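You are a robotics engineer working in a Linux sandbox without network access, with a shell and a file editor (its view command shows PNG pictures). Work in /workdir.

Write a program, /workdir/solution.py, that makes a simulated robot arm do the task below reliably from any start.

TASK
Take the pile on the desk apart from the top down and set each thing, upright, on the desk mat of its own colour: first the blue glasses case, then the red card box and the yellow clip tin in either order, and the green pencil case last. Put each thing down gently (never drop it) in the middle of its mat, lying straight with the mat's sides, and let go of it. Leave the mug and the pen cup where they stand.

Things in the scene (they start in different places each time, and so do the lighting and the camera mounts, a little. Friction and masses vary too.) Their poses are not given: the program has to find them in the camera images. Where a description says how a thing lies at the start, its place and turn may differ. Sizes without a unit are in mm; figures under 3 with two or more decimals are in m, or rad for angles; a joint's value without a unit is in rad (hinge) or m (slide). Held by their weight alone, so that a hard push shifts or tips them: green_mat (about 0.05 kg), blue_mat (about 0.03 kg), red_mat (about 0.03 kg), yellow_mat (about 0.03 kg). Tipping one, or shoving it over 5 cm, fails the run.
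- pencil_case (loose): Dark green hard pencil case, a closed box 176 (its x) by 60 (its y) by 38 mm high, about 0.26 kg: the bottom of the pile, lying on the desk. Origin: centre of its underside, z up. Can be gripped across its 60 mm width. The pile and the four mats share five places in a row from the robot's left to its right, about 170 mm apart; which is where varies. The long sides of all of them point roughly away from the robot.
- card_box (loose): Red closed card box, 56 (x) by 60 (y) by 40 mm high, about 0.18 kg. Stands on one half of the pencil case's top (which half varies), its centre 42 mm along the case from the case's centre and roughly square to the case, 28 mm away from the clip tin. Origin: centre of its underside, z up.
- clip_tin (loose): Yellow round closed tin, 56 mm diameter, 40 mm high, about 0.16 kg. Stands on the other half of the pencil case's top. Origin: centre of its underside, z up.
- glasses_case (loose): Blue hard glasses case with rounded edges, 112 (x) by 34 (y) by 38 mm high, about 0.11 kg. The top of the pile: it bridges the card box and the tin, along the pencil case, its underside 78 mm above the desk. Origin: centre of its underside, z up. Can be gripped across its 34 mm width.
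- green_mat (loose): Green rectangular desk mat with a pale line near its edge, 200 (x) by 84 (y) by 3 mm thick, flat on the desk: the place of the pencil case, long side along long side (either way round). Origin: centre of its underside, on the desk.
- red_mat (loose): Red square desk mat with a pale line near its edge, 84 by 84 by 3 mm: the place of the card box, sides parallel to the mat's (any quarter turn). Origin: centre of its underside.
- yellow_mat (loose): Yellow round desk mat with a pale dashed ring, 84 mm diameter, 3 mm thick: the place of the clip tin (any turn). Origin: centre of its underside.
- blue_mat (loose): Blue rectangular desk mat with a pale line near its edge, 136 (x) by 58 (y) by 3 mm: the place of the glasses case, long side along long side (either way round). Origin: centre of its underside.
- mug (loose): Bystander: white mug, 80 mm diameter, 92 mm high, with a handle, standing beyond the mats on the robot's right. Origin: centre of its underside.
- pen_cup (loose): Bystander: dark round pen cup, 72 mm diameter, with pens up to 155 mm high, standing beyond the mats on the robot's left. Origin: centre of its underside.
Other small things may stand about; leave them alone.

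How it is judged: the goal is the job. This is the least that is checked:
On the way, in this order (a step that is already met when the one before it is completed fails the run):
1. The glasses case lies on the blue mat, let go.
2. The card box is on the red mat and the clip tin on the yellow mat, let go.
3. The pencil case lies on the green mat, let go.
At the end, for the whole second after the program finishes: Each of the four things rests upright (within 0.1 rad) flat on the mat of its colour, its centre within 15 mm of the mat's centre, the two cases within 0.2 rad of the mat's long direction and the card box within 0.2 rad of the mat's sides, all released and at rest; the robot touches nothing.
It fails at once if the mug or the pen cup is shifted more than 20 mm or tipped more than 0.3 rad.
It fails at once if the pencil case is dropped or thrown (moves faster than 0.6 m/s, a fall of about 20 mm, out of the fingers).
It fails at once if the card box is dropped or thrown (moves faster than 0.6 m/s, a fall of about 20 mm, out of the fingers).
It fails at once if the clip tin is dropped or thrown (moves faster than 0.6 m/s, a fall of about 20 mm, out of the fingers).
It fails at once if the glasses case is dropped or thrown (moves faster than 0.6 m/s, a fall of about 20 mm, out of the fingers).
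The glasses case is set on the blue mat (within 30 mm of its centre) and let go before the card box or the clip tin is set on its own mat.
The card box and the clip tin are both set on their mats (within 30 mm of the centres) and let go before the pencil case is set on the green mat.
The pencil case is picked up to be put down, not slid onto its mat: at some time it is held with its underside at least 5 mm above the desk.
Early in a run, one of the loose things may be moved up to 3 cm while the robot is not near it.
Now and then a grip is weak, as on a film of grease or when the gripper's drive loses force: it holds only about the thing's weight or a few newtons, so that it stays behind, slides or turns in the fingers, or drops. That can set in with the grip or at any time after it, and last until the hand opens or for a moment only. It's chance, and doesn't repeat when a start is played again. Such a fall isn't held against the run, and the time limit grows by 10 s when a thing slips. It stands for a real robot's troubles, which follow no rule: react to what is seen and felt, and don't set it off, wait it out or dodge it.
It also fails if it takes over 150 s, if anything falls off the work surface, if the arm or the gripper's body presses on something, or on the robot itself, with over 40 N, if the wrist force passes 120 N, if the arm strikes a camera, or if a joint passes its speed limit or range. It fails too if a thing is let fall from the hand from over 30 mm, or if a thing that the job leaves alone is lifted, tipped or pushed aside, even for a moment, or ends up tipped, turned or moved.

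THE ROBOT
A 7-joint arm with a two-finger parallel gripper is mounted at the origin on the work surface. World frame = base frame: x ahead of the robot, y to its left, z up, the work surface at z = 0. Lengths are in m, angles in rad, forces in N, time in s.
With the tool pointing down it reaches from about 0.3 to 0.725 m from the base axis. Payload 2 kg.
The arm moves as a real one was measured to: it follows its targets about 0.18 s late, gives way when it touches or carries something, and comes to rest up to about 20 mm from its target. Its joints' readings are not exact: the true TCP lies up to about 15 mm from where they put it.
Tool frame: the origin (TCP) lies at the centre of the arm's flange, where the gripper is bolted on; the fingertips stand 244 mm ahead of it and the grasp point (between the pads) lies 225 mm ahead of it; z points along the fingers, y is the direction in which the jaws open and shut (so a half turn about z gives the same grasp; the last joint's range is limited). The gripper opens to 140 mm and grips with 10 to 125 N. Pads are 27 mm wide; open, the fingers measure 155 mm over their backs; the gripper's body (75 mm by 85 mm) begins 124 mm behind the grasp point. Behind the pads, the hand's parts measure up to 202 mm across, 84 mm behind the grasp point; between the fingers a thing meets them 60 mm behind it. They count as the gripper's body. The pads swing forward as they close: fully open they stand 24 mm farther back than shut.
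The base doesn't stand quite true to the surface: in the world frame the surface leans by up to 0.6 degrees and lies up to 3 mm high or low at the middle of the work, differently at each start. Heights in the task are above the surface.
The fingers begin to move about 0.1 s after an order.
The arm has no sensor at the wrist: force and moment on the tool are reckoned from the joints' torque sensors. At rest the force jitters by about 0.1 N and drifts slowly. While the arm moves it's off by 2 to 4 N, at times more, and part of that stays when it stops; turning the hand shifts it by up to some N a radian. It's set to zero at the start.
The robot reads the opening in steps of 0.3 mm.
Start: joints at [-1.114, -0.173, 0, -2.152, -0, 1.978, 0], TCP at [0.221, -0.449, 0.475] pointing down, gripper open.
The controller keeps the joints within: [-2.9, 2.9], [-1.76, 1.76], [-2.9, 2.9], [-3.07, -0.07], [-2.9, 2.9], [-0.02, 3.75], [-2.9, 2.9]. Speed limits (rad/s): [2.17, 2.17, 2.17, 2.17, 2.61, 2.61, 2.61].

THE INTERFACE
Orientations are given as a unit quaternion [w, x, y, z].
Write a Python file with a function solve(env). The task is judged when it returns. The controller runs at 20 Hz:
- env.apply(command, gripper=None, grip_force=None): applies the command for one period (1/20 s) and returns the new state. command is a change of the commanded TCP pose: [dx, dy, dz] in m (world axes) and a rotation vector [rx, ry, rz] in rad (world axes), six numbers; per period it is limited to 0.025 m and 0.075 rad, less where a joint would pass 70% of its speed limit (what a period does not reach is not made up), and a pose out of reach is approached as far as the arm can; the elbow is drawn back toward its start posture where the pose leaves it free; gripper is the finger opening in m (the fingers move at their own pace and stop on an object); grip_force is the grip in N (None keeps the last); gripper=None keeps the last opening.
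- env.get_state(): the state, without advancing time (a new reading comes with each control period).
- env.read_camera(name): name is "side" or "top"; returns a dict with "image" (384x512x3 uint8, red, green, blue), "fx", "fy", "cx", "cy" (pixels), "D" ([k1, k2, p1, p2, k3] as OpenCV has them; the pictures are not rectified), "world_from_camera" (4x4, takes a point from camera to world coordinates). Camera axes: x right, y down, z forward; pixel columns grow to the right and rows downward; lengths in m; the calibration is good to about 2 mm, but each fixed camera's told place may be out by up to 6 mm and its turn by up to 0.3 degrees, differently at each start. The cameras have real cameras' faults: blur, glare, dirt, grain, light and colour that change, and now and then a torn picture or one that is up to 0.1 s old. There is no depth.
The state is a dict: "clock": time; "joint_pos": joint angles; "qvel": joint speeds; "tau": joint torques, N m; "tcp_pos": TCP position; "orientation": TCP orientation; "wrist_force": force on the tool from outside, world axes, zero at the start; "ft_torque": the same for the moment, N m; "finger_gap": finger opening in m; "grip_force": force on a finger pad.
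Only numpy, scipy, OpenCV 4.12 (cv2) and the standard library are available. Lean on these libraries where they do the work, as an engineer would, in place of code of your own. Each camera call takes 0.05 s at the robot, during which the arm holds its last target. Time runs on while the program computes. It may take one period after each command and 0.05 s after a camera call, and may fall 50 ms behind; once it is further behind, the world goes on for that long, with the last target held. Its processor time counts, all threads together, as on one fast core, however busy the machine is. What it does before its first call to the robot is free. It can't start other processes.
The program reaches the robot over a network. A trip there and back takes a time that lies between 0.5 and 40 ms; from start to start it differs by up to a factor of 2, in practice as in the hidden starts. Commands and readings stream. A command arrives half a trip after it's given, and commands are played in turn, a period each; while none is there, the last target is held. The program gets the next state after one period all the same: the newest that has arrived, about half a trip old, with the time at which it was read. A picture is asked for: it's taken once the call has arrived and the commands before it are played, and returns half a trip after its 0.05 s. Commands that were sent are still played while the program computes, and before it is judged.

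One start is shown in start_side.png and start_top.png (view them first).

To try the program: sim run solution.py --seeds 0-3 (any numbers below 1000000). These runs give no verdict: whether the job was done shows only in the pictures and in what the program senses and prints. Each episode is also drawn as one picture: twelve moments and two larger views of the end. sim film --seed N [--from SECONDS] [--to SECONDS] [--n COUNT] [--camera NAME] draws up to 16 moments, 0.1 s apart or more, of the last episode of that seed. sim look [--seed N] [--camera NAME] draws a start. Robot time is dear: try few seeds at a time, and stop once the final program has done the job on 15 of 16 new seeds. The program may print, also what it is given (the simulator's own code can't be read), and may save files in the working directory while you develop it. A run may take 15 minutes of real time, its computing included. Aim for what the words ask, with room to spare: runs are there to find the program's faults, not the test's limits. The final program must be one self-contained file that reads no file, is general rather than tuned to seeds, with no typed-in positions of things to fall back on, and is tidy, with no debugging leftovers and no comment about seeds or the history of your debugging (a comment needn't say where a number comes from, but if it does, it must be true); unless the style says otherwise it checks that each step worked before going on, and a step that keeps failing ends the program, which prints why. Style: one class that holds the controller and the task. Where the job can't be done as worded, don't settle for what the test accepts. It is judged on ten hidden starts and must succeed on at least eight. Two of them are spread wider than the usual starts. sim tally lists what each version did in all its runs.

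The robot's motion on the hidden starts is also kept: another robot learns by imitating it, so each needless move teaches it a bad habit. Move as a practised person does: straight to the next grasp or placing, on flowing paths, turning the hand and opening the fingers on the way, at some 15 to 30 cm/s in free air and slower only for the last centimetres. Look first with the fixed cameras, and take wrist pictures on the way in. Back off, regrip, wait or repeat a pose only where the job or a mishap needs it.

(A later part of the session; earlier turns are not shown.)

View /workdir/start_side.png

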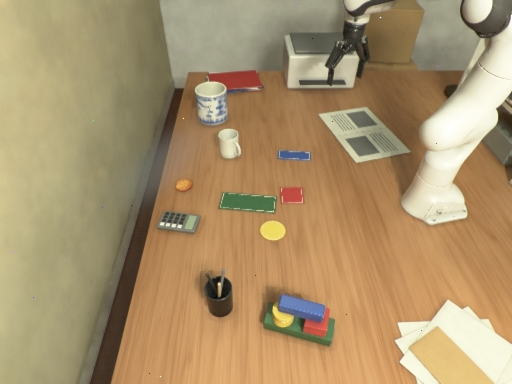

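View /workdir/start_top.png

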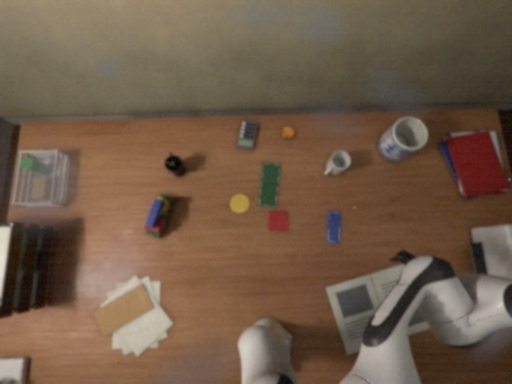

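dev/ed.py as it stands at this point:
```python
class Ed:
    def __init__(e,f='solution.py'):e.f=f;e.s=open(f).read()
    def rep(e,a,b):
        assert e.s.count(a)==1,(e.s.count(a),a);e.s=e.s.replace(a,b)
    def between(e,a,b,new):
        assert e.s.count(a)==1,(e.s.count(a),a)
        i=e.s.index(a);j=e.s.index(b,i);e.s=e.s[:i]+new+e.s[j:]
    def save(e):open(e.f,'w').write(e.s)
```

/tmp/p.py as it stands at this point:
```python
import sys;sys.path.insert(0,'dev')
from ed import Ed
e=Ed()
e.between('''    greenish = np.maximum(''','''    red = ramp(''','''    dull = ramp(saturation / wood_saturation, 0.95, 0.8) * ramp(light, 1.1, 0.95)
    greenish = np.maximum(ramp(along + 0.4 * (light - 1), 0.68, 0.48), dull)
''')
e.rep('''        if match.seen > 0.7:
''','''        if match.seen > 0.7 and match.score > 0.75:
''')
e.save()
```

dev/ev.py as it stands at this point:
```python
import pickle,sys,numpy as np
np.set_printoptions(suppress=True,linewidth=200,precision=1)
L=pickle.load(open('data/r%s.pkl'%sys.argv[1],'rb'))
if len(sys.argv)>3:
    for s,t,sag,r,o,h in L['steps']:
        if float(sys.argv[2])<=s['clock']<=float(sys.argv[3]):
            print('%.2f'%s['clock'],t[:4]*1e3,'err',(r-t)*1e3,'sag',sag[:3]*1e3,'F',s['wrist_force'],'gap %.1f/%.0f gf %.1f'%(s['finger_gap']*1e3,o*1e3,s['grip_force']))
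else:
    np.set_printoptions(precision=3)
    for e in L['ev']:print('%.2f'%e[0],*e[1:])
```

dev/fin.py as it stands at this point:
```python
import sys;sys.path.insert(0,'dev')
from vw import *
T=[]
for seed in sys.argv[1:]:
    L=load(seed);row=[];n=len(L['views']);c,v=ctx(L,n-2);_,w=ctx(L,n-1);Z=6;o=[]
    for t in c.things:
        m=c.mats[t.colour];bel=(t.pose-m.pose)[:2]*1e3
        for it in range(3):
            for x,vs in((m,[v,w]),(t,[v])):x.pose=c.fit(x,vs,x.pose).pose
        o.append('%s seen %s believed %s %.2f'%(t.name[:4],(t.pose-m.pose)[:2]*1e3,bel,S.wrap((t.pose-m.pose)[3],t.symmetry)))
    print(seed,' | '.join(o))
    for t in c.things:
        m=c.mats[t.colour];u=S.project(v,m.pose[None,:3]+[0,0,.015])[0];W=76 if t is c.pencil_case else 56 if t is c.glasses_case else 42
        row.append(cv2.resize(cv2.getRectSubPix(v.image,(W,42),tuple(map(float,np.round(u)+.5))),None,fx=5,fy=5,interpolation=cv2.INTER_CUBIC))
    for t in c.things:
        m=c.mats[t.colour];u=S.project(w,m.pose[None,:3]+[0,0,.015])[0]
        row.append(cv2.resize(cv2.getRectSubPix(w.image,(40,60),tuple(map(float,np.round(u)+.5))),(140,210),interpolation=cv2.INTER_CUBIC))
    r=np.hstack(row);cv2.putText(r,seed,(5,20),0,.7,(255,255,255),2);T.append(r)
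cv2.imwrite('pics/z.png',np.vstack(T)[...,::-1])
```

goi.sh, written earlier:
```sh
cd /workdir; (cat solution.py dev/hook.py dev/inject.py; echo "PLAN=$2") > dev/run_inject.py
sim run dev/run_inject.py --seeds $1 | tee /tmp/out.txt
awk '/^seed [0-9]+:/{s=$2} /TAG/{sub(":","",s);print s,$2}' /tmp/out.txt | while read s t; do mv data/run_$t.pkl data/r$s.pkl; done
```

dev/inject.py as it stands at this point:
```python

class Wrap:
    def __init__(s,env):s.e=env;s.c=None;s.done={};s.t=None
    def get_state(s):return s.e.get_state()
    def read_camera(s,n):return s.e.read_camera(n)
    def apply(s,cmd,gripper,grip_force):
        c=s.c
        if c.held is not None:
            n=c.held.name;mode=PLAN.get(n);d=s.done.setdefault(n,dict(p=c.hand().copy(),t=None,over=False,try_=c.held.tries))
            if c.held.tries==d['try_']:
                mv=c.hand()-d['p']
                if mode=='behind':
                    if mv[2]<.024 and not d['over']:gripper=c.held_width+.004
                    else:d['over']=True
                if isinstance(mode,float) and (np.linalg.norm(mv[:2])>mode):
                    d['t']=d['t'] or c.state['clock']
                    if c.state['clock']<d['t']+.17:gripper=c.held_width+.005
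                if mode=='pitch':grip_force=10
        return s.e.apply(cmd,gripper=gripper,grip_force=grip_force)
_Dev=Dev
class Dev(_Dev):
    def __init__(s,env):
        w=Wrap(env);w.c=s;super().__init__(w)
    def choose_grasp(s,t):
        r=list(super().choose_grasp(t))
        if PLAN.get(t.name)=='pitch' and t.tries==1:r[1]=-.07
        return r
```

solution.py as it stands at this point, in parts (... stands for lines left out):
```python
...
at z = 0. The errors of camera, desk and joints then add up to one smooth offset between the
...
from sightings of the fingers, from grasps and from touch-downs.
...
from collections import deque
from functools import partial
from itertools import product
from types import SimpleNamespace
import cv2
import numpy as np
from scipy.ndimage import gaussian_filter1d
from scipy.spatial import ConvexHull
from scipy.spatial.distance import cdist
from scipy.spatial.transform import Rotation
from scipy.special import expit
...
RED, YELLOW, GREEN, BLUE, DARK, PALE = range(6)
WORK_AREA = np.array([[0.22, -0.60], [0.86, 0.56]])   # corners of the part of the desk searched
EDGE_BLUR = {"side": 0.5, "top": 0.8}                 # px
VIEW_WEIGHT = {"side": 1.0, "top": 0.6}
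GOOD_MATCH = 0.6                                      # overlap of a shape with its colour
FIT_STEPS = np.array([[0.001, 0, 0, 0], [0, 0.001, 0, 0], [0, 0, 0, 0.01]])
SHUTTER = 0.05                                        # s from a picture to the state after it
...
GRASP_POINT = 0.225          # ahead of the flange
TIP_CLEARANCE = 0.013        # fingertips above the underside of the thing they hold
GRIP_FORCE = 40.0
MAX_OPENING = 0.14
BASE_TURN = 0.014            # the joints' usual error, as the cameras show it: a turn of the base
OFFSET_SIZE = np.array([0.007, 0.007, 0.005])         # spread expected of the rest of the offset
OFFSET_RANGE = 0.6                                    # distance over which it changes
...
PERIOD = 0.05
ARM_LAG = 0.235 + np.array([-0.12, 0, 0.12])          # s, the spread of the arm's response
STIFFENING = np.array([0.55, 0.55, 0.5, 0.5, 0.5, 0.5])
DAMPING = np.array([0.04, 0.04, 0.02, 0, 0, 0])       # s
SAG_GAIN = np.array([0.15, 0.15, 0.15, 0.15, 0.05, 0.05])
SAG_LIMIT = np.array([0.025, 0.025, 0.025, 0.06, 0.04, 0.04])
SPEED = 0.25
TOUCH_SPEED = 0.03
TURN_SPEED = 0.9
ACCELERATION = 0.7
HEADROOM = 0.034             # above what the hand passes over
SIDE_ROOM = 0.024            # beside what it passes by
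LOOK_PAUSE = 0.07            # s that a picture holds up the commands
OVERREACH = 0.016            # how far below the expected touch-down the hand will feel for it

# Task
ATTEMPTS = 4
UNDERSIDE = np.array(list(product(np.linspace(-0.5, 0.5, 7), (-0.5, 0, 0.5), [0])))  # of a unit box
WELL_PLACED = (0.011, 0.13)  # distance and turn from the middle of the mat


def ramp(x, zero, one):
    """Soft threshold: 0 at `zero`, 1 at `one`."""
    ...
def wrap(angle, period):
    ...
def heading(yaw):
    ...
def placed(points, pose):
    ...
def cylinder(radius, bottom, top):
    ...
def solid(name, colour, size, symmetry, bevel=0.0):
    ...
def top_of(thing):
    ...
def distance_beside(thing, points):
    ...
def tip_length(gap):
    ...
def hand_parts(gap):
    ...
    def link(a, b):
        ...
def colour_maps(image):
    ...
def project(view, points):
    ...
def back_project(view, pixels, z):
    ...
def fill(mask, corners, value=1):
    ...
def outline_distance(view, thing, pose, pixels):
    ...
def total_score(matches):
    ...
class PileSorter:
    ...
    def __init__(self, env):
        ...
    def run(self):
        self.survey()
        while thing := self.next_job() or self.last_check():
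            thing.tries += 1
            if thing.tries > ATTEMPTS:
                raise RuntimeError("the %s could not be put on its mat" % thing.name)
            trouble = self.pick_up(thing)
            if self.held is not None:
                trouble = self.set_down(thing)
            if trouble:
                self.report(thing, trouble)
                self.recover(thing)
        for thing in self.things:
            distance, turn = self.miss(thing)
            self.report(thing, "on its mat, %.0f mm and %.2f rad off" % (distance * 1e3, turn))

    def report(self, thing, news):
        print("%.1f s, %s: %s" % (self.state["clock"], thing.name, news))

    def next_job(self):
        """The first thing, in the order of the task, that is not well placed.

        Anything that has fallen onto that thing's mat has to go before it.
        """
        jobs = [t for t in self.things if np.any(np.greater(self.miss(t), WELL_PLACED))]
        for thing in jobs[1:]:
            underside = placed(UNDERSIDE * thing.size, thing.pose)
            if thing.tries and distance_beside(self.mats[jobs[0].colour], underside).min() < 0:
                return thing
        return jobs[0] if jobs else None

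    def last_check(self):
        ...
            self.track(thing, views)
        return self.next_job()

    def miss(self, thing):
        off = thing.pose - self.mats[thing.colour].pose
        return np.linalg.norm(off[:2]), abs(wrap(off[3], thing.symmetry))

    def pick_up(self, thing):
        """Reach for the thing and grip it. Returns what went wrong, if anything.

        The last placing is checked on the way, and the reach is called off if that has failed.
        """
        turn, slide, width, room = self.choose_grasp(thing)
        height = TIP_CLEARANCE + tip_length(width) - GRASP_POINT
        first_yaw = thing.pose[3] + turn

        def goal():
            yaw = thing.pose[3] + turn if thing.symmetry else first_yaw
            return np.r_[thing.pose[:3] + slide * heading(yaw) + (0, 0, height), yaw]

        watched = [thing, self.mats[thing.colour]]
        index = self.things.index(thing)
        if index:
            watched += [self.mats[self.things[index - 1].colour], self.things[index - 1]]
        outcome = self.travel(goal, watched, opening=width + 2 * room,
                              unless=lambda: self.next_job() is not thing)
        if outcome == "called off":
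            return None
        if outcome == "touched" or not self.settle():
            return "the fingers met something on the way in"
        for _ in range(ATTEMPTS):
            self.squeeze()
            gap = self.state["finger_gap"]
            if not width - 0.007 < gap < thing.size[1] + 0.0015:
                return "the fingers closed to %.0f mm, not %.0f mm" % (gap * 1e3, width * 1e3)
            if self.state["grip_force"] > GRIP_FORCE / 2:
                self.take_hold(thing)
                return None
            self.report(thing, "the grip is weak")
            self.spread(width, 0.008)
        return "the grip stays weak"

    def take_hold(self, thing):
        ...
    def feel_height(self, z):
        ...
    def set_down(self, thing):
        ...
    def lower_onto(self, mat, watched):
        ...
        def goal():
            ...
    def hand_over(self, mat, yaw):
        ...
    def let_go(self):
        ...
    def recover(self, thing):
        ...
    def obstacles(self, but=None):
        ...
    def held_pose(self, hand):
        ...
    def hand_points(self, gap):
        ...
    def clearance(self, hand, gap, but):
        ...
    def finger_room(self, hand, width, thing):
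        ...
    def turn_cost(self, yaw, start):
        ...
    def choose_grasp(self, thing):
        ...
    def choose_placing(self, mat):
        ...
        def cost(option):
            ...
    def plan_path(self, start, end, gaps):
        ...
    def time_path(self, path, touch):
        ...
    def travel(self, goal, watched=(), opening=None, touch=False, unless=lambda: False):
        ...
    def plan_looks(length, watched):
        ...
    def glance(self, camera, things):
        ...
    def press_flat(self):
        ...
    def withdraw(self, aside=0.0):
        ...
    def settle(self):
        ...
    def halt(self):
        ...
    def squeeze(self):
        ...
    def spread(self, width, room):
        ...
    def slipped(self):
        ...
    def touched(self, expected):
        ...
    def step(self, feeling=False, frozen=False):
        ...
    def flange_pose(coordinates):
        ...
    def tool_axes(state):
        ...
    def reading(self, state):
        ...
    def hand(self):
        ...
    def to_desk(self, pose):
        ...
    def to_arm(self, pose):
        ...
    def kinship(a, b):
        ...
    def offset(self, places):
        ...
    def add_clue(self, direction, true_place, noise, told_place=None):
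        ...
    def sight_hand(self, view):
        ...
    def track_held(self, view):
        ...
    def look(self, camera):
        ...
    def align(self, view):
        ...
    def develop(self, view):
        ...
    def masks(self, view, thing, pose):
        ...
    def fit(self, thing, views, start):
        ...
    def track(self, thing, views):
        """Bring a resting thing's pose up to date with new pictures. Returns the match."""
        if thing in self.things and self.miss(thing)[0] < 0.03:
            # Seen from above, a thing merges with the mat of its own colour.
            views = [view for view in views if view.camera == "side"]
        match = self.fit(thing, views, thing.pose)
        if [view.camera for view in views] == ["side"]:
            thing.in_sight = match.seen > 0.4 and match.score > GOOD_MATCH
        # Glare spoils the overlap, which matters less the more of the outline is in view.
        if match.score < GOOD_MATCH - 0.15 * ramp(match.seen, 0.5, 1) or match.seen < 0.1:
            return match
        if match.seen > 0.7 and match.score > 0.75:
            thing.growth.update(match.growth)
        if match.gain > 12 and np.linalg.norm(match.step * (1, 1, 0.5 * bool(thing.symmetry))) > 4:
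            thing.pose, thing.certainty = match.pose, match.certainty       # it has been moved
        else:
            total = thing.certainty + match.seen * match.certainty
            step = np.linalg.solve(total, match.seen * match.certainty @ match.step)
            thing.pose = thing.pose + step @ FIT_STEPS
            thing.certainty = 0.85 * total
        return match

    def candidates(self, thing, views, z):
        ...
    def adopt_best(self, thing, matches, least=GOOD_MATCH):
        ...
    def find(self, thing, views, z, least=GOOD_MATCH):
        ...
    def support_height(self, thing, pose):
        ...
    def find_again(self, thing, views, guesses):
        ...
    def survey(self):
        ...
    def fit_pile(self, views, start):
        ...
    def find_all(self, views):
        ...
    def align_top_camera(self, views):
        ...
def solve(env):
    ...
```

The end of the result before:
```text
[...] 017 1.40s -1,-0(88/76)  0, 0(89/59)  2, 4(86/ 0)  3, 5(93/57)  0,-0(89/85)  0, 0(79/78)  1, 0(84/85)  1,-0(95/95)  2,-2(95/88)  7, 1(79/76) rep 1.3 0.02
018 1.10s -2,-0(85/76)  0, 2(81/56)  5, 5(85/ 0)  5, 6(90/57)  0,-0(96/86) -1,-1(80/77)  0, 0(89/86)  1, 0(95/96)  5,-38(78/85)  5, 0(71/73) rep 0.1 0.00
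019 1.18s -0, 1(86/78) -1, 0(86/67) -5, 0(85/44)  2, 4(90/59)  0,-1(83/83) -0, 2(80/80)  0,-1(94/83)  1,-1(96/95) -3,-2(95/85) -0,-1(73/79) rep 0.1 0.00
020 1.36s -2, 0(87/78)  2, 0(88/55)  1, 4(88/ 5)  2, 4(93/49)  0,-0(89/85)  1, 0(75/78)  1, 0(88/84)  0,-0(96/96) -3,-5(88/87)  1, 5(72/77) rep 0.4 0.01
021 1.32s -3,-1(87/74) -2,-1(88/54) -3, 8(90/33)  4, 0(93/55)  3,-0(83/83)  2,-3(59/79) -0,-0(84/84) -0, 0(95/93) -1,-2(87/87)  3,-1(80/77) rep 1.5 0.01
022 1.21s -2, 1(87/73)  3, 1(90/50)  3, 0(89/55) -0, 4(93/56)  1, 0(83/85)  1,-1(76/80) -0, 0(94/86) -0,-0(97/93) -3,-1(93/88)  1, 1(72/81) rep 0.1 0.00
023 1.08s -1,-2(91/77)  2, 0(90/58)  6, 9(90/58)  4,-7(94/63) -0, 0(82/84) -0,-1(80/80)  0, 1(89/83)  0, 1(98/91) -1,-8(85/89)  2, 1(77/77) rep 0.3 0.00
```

```bash
cd /workdir && export OMP_NUM_THREADS=1; cat > /tmp/p.py <<'EOF'
import sys;sys.path.insert(0,'dev')
from ed import Ed
e=Ed()
e.rep('''            thing.tries += 1
            if thing.tries > ATTEMPTS:
''','''            if thing.tries == ATTEMPTS:
''')
e.rep('''                trouble = self.set_down(thing)
''','''                trouble = self.set_down(thing)
            thing.tries += 1
''')
e.rep('ATTEMPTS = 4','ATTEMPTS = 5')
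e.rep('''        Anything that has fallen onto that thing's mat has to go before it.
''','''        Anything that has fallen onto that thing's mat has to go before it. A thing that has
        been straightened once and lies on its mat waits for more of that until the end.
''')
e.rep('''        for thing in jobs[1:]:
''','''        jobs.sort(key=lambda thing: thing.tries > 1 and self.on_mat(thing))
        for thing in jobs[1:]:
''')
e.rep('''    def pick_up(self''','''    def on_mat(self, thing):
        return self.miss(thing)[0] < 0.025

    def pick_up(self''')
e.rep('self.miss(thing)[0] < 0.03:','self.on_mat(thing):')
e.save()
EOF
python3 /tmp/p.py; sed -i 's/t.tries==1:r/t.tries==0:r/' dev/inject.py; bash dev/goi.sh 4 "{'pencil case':'pitch'}"; python3 dev/ev.py 4 | grep -v "clue hand\|track [^c]"; python3 dev/fin.py 4
```

```text
seed 4: ran (37.15 s, 0.47 s of it while the program computed)
  peaks (forces smoothed over 0.04 s; joint_speed as a share of its limit): {'wrist_N': 7.14, 'joint_speed': 0.38}
  printed:
    32.2 s, glasses case: on its mat, 3 mm and 0.01 rad off
    32.2 s, card box: on its mat, 0 mm and 0.00 rad off
    32.2 s, clip tin: on its mat, 1 mm and 0.00 rad off
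    32.2 s, pencil case: on its mat, 5 mm and 0.02 rad off
    TAG 3330524
seed 4 drawn, picture: /workdir/pics/film_42_4.png
1 run
0.15 travel [ 0.503  0.412  0.109 -0.211]
5.22 end arrived [3.  2.4 5.1 1.4]
5.71 inhand 5 [-0.1  0.3 -0.3] score 0.86 seen 0.84 [ -3.1   0.  -28.9   0. ] [3. 5.]
5.71 clue FEEL [0. 0. 1.] innov 0.6 sd 5.0 [-4.   6.5 -0.1]
5.71 HOLD glasses case [ -3.1   0.  -28.9   0. ] gap 32.6 f 39.7 score 0.86 seen 0.84
5.71 travel [ 0.548  0.188  0.016 -0.012]
6.69 inhand 6 [ 0.1  1.  -2. ] score 0.88 seen 0.45 [ -3.1   0.  -28.9   0. ] [3. 5.]
7.17 inhand 7 [ 1.5 -3.5 -0.9] score 0.78 seen 0.24 [ -3.1   0.  -28.9   0. ] [3. 5.]
8.07 end touched [-0.7 -1.7 14.8 -2.3]
8.07 clue FEEL [0. 0. 1.] innov 1.2 sd 5.0 [-0.6  7.3 -0.4]
8.36 LETGO glasses case [-0.6 -1.7  3.  -0.7]
8.36 travel [ 0.456  0.424  0.066 -0.292]
9.58 track card box 9 step [ 0.5 -0.7  3.2] score 0.93 seen 0.98 gain 8 [ 0.4 -0.5  0.  23.6] side
10.17 track card box 10 step [0.4 0.6 1.6] score 0.88 seen 0.66 gain 4 [0.1 0.2 0.  5.2] side
10.57 end arrived [0.5 1.5 9.8 5.7]
11.10 inhand 11 [-0.5 -0.8 -3.4] score 0.82 seen 0.49 [ -1.7   0.  -29.   -0. ] [1.3 1.9]
11.10 clue FEEL [0. 0. 1.] innov 0.2 sd 2.1 [-3.1  4.3  0. ]
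11.10 HOLD card box [ -1.7   0.  -29.   -0. ] gap 58.6 f 41.7 score 0.82 seen 0.49
11.10 travel [ 0.57  -0.035  0.016 -0.018]
12.28 inhand 12 [ 0.7 -1.8  4.6] score 0.83 seen 0.64 [ -1.1   0.  -28.3  -0. ] [1.  1.7]
13.12 inhand 13 [ 0.8 -0.4  3.4] score 0.80 seen 0.49 [ -0.8   0.  -28.3  -0. ] [1.  1.7]
13.60 inhand 14 [1.  0.9 1.5] score 0.71 seen 0.33 [ -0.6   0.  -28.4  -0. ] [1.1 1.8]
14.50 end touched [-0.3 -1.3 14.7 -4.2]
14.50 clue FEEL [0. 0. 1.] innov 1.3 sd 1.9 [ 3.1  8.  -0.5]
14.78 LETGO card box [-0.  -0.6  3.  -4.1]
14.78 travel [ 0.54   0.401  0.067 -0.131]
15.82 track clip tin 16 step [ 0.   0.1 -7.4] score 0.93 seen 0.99 gain 10 [ -0.    0.1   0.  -54.5] side
15.97 track card box 16 step [0.5 4.8 2.5] score 0.70 seen 0.08 gain 1 [0. 0. 0. 0.] side
16.65 track clip tin 17 step [-0.2  0.5 -0.2] score 0.92 seen 0.99 gain 1 [-0.1  0.2  0.  -2.3] side
16.80 track card box 17 step [-0.9  8.4  2. ] score 0.71 seen 0.07 gain 3 [0. 0. 0. 0.] side
17.23 track clip tin 18 step [ 0.3 -0.6 -4.5] score 0.89 seen 0.71 gain 3 [  0.1  -0.1   0.  -10.3] side
17.63 end arrived [ 0.5 -1.5  9.6  8.1]
18.17 inhand 19 [-0.5 -0.8 -2.2] score 0.78 seen 0.52 [ -1.9   0.  -29.8  -0. ] [1.3 1.9]
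18.17 clue FEEL [0. 0. 1.] innov -0.1 sd 2.1 [-3.1  5.3  0.3]
18.17 HOLD clip tin [ -1.9   0.  -29.8  -0. ] gap 54.1 f 40.9 score 0.78 seen 0.52
18.17 travel [ 0.421 -0.26   0.017 -0.126]
20.00 inhand 20 [ 1.9 -0.8  3.7] score 0.71 seen 0.60 [ -1.    0.  -29.7  -0. ] [1.1 1.8]
20.87 inhand 22 [ 1.3 -5.3  7.9] score 0.67 seen 0.49 [ -0.4   0.  -29.4  -0. ] [1.1 1.8]
21.35 inhand 23 [3.6 7.7 4.3] score 0.57 seen 0.22 [ -0.4   0.  -29.4  -0. ] [1.1 1.8]
22.20 end touched [-0.7 -0.7 15.4 -3.5]
22.20 clue FEEL [0. 0. 1.] innov 0.6 sd 2.0 [ 6.2  6.4 -1.4]
22.48 LETGO clip tin [  -0.6   -0.8    3.  -124.9]
22.48 travel [ 0.43   0.431  0.028 -0.259]
24.67 track clip tin 25 step [-0.9  1.7 -1.2] score 0.80 seen 0.19 gain 1 [-0.1  0.1  0.  -0. ] side
25.55 track clip tin 26 step [3.  3.8 1.5] score 0.84 seen 0.41 gain 5 [ 0.6  0.3  0.  -0. ] side
26.33 end arrived [-0.  -5.7  9.8  4.3]
26.87 inhand 28 [ 0.5  0.1 -0.3] score 0.96 seen 0.84 [ 68.4   0.  -29.9  -0. ] [3. 2.]
26.87 clue FEEL [0. 0. 1.] innov 0.7 sd 2.1 [-3.2  3.9  0.5]
26.87 HOLD pencil case [ 68.4   0.  -29.9  -0. ] gap 58.6 f 41.9 score 0.96 seen 0.84
26.87 travel [ 0.564 -0.176  0.017 -0.126]
28.55 inhand 29 [ 1.4 -2.4 -0.7] score 0.96 seen 0.74 [ 69.9   0.  -28.4  -0. ] [1.5 1.3]
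29.43 inhand 30 [ 2.6 -2.7  3.3] score 0.95 seen 0.35 [ 70.3   0.  -28.   -0. ] [1.5 1.3]
29.92 inhand 31 [ 2.8 -0.9 -1. ] score 0.95 seen 0.33 [ 70.7   0.  -28.   -0. ] [1.6 1.4]
30.77 end touched [-1.2 -0.6 16.4 -6.1]
30.77 clue FEEL [0. 0. 1.] innov -0.4 sd 1.5 [ 4.1  7.6 -1. ]
31.05 LETGO pencil case [-0.4  0.2  3.  -5.5]
31.05 travel [ 0.562 -0.175  0.116 -0.127]
31.95 end arrived [ 6.1 -0.4 -2.4 12.9]
32.22 track card box 33 step [1.4 2.1 2. ] score 0.86 seen 0.32 gain 1 [0.3 0.3 0.  0.9] top
32.22 track clip tin 33 step [ 2.9 -0.7 -0.1] score 0.85 seen 0.43 gain 3 [ 0.7 -0.1  0.   0.1] top
32.22 DONE
32.22 travel [ 0.566 -0.175  0.25  -0.116]
33.32 end arrived [ 0.3  0.5 -9.2  6.3]
33.32 travel [ 0.25 -0.42  0.27 -0.5 ]
35.57 end arrived [  8.1   3.2  -1.4 -13.4]
4 glas seen [ 0.4 -4. ] believed [-0.5 -2.6] -0.00 | card seen [1.8 2.8] believed [ 0.3 -0.1] 0.03 | clip seen [3.5 2.2] believed [ 0.8 -0.6] 0.00 | penc seen [4.4 5.7] believed [1.3 4.9] 0.04
```

```bash
cd /workdir && awk 'length>100{print FILENAME": "FNR": "length}' solution.py; python3 -m pyflakes solution.py 2>&1 | head; sed -n 22,62p solution.py; sed -n 226,470p solution.py; sim film --seed 4 --from 32.2 --to 32.3 --n 1 --camera side
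```

```text
solution.py: 358: 103
solution.py: 751: 101
solution.py: 932: 102
solution.py: 934: 105
solution.py: 977: 101
solution.py: 1038: 102
solution.py: 1077: 101
from scipy.special import expit

# Vision
RED, YELLOW, GREEN, BLUE, DARK, PALE = range(6)
WORK_AREA = np.array([[0.22, -0.60], [0.86, 0.56]])   # corners of the part of the desk searched
EDGE_BLUR = {"side": 0.5, "top": 0.8}                 # px
VIEW_WEIGHT = {"side": 1.0, "top": 0.6}
GOOD_MATCH = 0.6                                      # overlap of a shape with its colour
FIT_STEPS = np.array([[0.001, 0, 0, 0], [0, 0.001, 0, 0], [0, 0, 0, 0.01]])
SHUTTER = 0.05                                        # s from a picture to the state after it

# Hand
GRASP_POINT = 0.225          # ahead of the flange
TIP_CLEARANCE = 0.013        # fingertips above the underside of the thing they hold
GRIP_FORCE = 40.0
MAX_OPENING = 0.14
BASE_TURN = 0.014            # the joints' usual error, as the cameras show it: a turn of the base
OFFSET_SIZE = np.array([0.007, 0.007, 0.005])         # spread expected of the rest of the offset
OFFSET_RANGE = 0.6                                    # distance over which it changes

# Motion
PERIOD = 0.05
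ARM_LAG = 0.235 + np.array([-0.12, 0, 0.12])          # s, the spread of the arm's response
STIFFENING = np.array([0.55, 0.55, 0.5, 0.5, 0.5, 0.5])
DAMPING = np.array([0.04, 0.04, 0.02, 0, 0, 0])       # s
SAG_GAIN = np.array([0.15, 0.15, 0.15, 0.15, 0.05, 0.05])
SAG_LIMIT = np.array([0.025, 0.025, 0.025, 0.06, 0.04, 0.04])
SPEED = 0.25
TOUCH_SPEED = 0.03
TURN_SPEED = 0.9
ACCELERATION = 0.7
HEADROOM = 0.034             # above what the hand passes over
SIDE_ROOM = 0.024            # beside what it passes by
LOOK_PAUSE = 0.07            # s that a picture holds up the commands
OVERREACH = 0.016            # how far below the expected touch-down the hand will feel for it

# Task
ATTEMPTS = 5
UNDERSIDE = np.array(list(product(np.linspace(-0.5, 0.5, 7), (-0.5, 0, 0.5), [0])))  # of a unit box
WELL_PLACED = (0.011, 0.13)  # distance and turn from the middle of the mat


def total_score(matches):
    return sum(match.score for match in matches)


class PileSorter:
    """The arm's controller and the task."""

    def __init__(self, env):
        self.env = env
        self.glasses_case = solid("glasses case", BLUE, (112, 34, 38), np.pi, bevel=0.005)
        self.card_box = solid("card box", RED, (56, 60, 40), np.pi / 2)
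        self.clip_tin = solid("clip tin", YELLOW, (56, 56, 40), 0)
        self.pencil_case = solid("pencil case", GREEN, (176, 60, 38), np.pi)
        self.things = [self.glasses_case, self.card_box, self.clip_tin, self.pencil_case]
        self.mats = {BLUE: solid("blue mat", BLUE, (136, 58, 3), np.pi),
                     RED: solid("red mat", RED, (84, 84, 3), np.pi / 2),
                     YELLOW: solid("yellow mat", YELLOW, (84, 84, 3), 0),
                     GREEN: solid("green mat", GREEN, (200, 84, 3), np.pi)}
        self.mug = solid("mug", PALE, (80, 80, 92), 0)
        self.pen_cup = solid("pen cup", DARK, (72, 72, 95), 0)
        self.keep_out = []               # the room that mug and pen cup take, with handle and pens
        self.solids = [*self.things, *self.mats.values(), self.mug, self.pen_cup]

        self.top_alignment = np.eye(4)   # desk frame -> the world as the top camera reports it
        self.clues = []                  # rows of [place, direction, offset along it, noise]
        self.offset_places = np.zeros((1, 3))
        self.offset_weights = np.zeros((1, 3))
        self.chores = deque()            # picture work, done one piece per control period
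        self.held = None
        self.hold = None                 # pose of the held thing relative to the hand
        self.hold_doubt = None           # covariance of its x and z, in mm
        self.held_width = None

        # The controller's coordinates are [x, y, z, yaw, tilt about x, tilt about y].
        self.state = env.get_state()
        self.target = self.reading(self.state)
        self.command = self.target.copy()
        self.targets = deque([np.r_[self.state["clock"], self.target]], maxlen=9)
        self.sag, self.push, self.error = np.zeros((3, 6))
        self.opening = MAX_OPENING
        self.recent = deque([self.state], maxlen=16)

    # ------------------------------------------------------------------ the task

    def run(self):
        self.survey()
        while thing := self.next_job() or self.last_check():
            if thing.tries == ATTEMPTS:
                raise RuntimeError("the %s could not be put on its mat" % thing.name)
            trouble = self.pick_up(thing)
            if self.held is not None:
                trouble = self.set_down(thing)
            thing.tries += 1
            if trouble:
                self.report(thing, trouble)
                self.recover(thing)
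        for thing in self.things:
            distance, turn = self.miss(thing)
            self.report(thing, "on its mat, %.0f mm and %.2f rad off" % (distance * 1e3, turn))

    def report(self, thing, news):
        print("%.1f s, %s: %s" % (self.state["clock"], thing.name, news))

    def next_job(self):
        """The first thing, in the order of the task, that is not well placed.

        Anything that has fallen onto that thing's mat has to go before it. A thing that has
        been straightened once and lies on its mat waits for more of that until the end.
        """
        jobs = [t for t in self.things if np.any(np.greater(self.miss(t), WELL_PLACED))]
        jobs.sort(key=lambda thing: thing.tries > 1 and self.on_mat(thing))
        for thing in jobs[1:]:
            underside = placed(UNDERSIDE * thing.size, thing.pose)
            if thing.tries and distance_beside(self.mats[jobs[0].colour], underside).min() < 0:
                return thing
        return jobs[0] if jobs else None

    def last_check(self):
        self.withdraw()
        views = [self.look("side"), self.look("top")]
        for thing in [*self.mats.values(), *self.things]:
            self.track(thing, views)
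        return self.next_job()

    def miss(self, thing):
        off = thing.pose - self.mats[thing.colour].pose
        return np.linalg.norm(off[:2]), abs(wrap(off[3], thing.symmetry))

    def on_mat(self, thing):
        return self.miss(thing)[0] < 0.025

    def pick_up(self, thing):
        """Reach for the thing and grip it. Returns what went wrong, if anything.

        The last placing is checked on the way, and the reach is called off if that has failed.
        """
        turn, slide, width, room = self.choose_grasp(thing)
        height = TIP_CLEARANCE + tip_length(width) - GRASP_POINT
        first_yaw = thing.pose[3] + turn

        def goal():
            yaw = thing.pose[3] + turn if thing.symmetry else first_yaw
            return np.r_[thing.pose[:3] + slide * heading(yaw) + (0, 0, height), yaw]

        watched = [thing, self.mats[thing.colour]]
        index = self.things.index(thing)
        if index:
            watched += [self.mats[self.things[index - 1].colour], self.things[index - 1]]
        outcome = self.travel(goal, watched, opening=width + 2 * room,
                              unless=lambda: self.next_job() is not thing)
        if outcome == "called off":
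            return None
        if outcome == "touched" or not self.settle():
            return "the fingers met something on the way in"
        for _ in range(ATTEMPTS):
            self.squeeze()
            gap = self.state["finger_gap"]
            if not width - 0.007 < gap < thing.size[1] + 0.0015:
                return "the fingers closed to %.0f mm, not %.0f mm" % (gap * 1e3, width * 1e3)
            if self.state["grip_force"] > GRIP_FORCE / 2:
                self.take_hold(thing)
                return None
            self.report(thing, "the grip is weak")
            self.spread(width, 0.008)
        return "the grip stays weak"

    def take_hold(self, thing):
        """Work out how the gripped thing sits in the hand while it still rests on its support."""
        self.held, self.held_width = thing, self.state["finger_gap"]
        hand = self.hand()
        off = thing.pose - hand
        self.hold = np.array([heading(hand[3]) @ off[:3], 0, off[2], off[3] - wrap(off[3], np.pi / 2)])
        self.hold_doubt = np.diag([3.0, 5.0 if thing is self.glasses_case else 2.0]) ** 2
        view = self.look("side")
        self.sight_hand(view)
        self.track_held(view)
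        self.feel_height(thing.pose[2])
        self.chores.append(partial(self.track, self.mats[thing.colour], [view]))

    def feel_height(self, z):
        """The held thing rests at the height z, which tells how high the hand is."""
        noise = np.sqrt(self.hold_doubt[1, 1] + 0.5) / 1000
        self.add_clue(np.array([0, 0, 1.0]), np.array([0, 0, z - self.hold[2]]), noise)

    def set_down(self, thing):
        """Carry the held thing to its mat and let go. Returns what went wrong, if anything."""
        mat = self.mats[thing.colour]
        trouble = self.lower_onto(mat, watched=[mat])
        if trouble and not self.slipped():
            old_place = solid("old place", None, (0, 0, 0), 0)
            old_place.pose, old_place.symmetry = thing.pose, thing.symmetry
            self.lower_onto(old_place, watched=[])
        if self.slipped():
            return "it slipped from the fingers"
        self.let_go()
        return trouble

    def lower_onto(self, mat, watched):
        """Bring the held thing to rest in the middle of the mat. Returns what went wrong."""
        turn = self.choose_placing(mat)
        first_yaw = mat.pose[3] + turn
        resting_height = top_of(mat) - self.hold[2]

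        def goal():
            yaw = mat.pose[3] + turn if mat.symmetry else first_yaw
            return self.hand_over(mat, yaw) - (0, 0, OVERREACH, 0)

        for _ in range(ATTEMPTS):
            outcome = self.travel(goal, watched, touch=True)
            if outcome == "touched" and abs(self.hand()[2] - resting_height) < 0.009:
                self.feel_height(top_of(mat))
            else:
                self.press_flat()
            if self.slipped() or self.hand()[2] > resting_height + 0.028:
                return "it does not come down on its mat"
            self.sight_hand(self.look("side"))
            if np.linalg.norm((self.hand() - goal())[:2]) < 0.007:
                break
        return None

    def hand_over(self, mat, yaw):
        """The hand's pose, at this yaw, with the held thing in the middle of the mat."""
        return np.r_[np.r_[mat.pose[:2], top_of(mat)] - placed(self.hold[:3], [0, 0, 0, yaw]), yaw]

    def let_go(self):
        thing = self.held
        thing.pose, thing.certainty = self.held_pose(self.hand()), 0.3 * np.eye(3)
        thing.pose[2] = self.support_height(thing, thing.pose)
        self.held = None
        self.spread(self.held_width, self.finger_room(self.hand(), self.held_width, thing))

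    def recover(self, thing):
        """After a mishap: open the hand, take it out of the way and find the things again."""
        guesses = [thing.pose]
        if self.held is not None:
            guesses.append(self.held_pose(self.hand()))
            self.held = None
        self.spread(thing.size[1], 0.015)
        for attempt in range(ATTEMPTS):
            self.withdraw(aside=0.09 if attempt else 0.0)
            views = [self.look("side"), self.look("top")]
            if self.find_again(thing, views, guesses):
                break
        else:
            raise RuntimeError("the %s is nowhere to be seen upright" % thing.name)
        for other in self.things:
            match = self.track(other, views)
            if match.score < GOOD_MATCH and match.seen > 0.5:
                self.find_again(other, views, [other.pose])

    # ------------------------------------------------------------------ choosing grasps and paths

    def obstacles(self, but=None):
        return [t for t in self.things if t is not but and t is not self.held] + self.keep_out

    def held_pose(self, hand):
        return np.r_[placed(self.hold[:3], hand), hand[3] + self.hold[3]]

    def hand_points(self, gap):
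        """Points on the hand's outside, relative to its grasp point when it points down."""
        return (np.vstack(hand_parts(gap)) - (0, 0, GRASP_POINT)) * (1, -1, -1)

    def clearance(self, hand, gap, but):
        points = placed(self.hand_points(gap), hand)
        return min(np.maximum(distance_beside(o, points), points[:, 2] - top_of(o)).min()
                   for o in self.obstacles(but) if top_of(o) > hand[2] - 0.02)

    def finger_room(self, hand, width, thing):
        """How far to open each finger beyond the thing: less where neighbours stand close."""
        return np.clip(self.clearance(hand, width, thing) / 2, 0.010, 0.021)

    def turn_cost(self, yaw, start):
        """Turning takes time, and the last joint's range is limited."""
        return abs(yaw - start) + 10 * max(abs(yaw) - 1.9, 0)

    def choose_grasp(self, thing):
        """The grasp that keeps clear of the neighbours with the least turning of the hand."""
        mat = self.mats[thing.colour]
        step = thing.symmetry or np.pi / 8
        nearest = step * round((self.hand()[3] - thing.pose[3]) / step)
        turns = nearest + step * (np.arange(-1, 2) if thing.symmetry else np.arange(-4, 5))
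        slides = np.array([0, -0.09, 0.09, -0.18, 0.18]) * thing.size[0]
        options = []
        for turn, slide in product(turns, slides if thing.symmetry == np.pi else [0.0]):
picture: /workdir/pics/part_2_4.png
```

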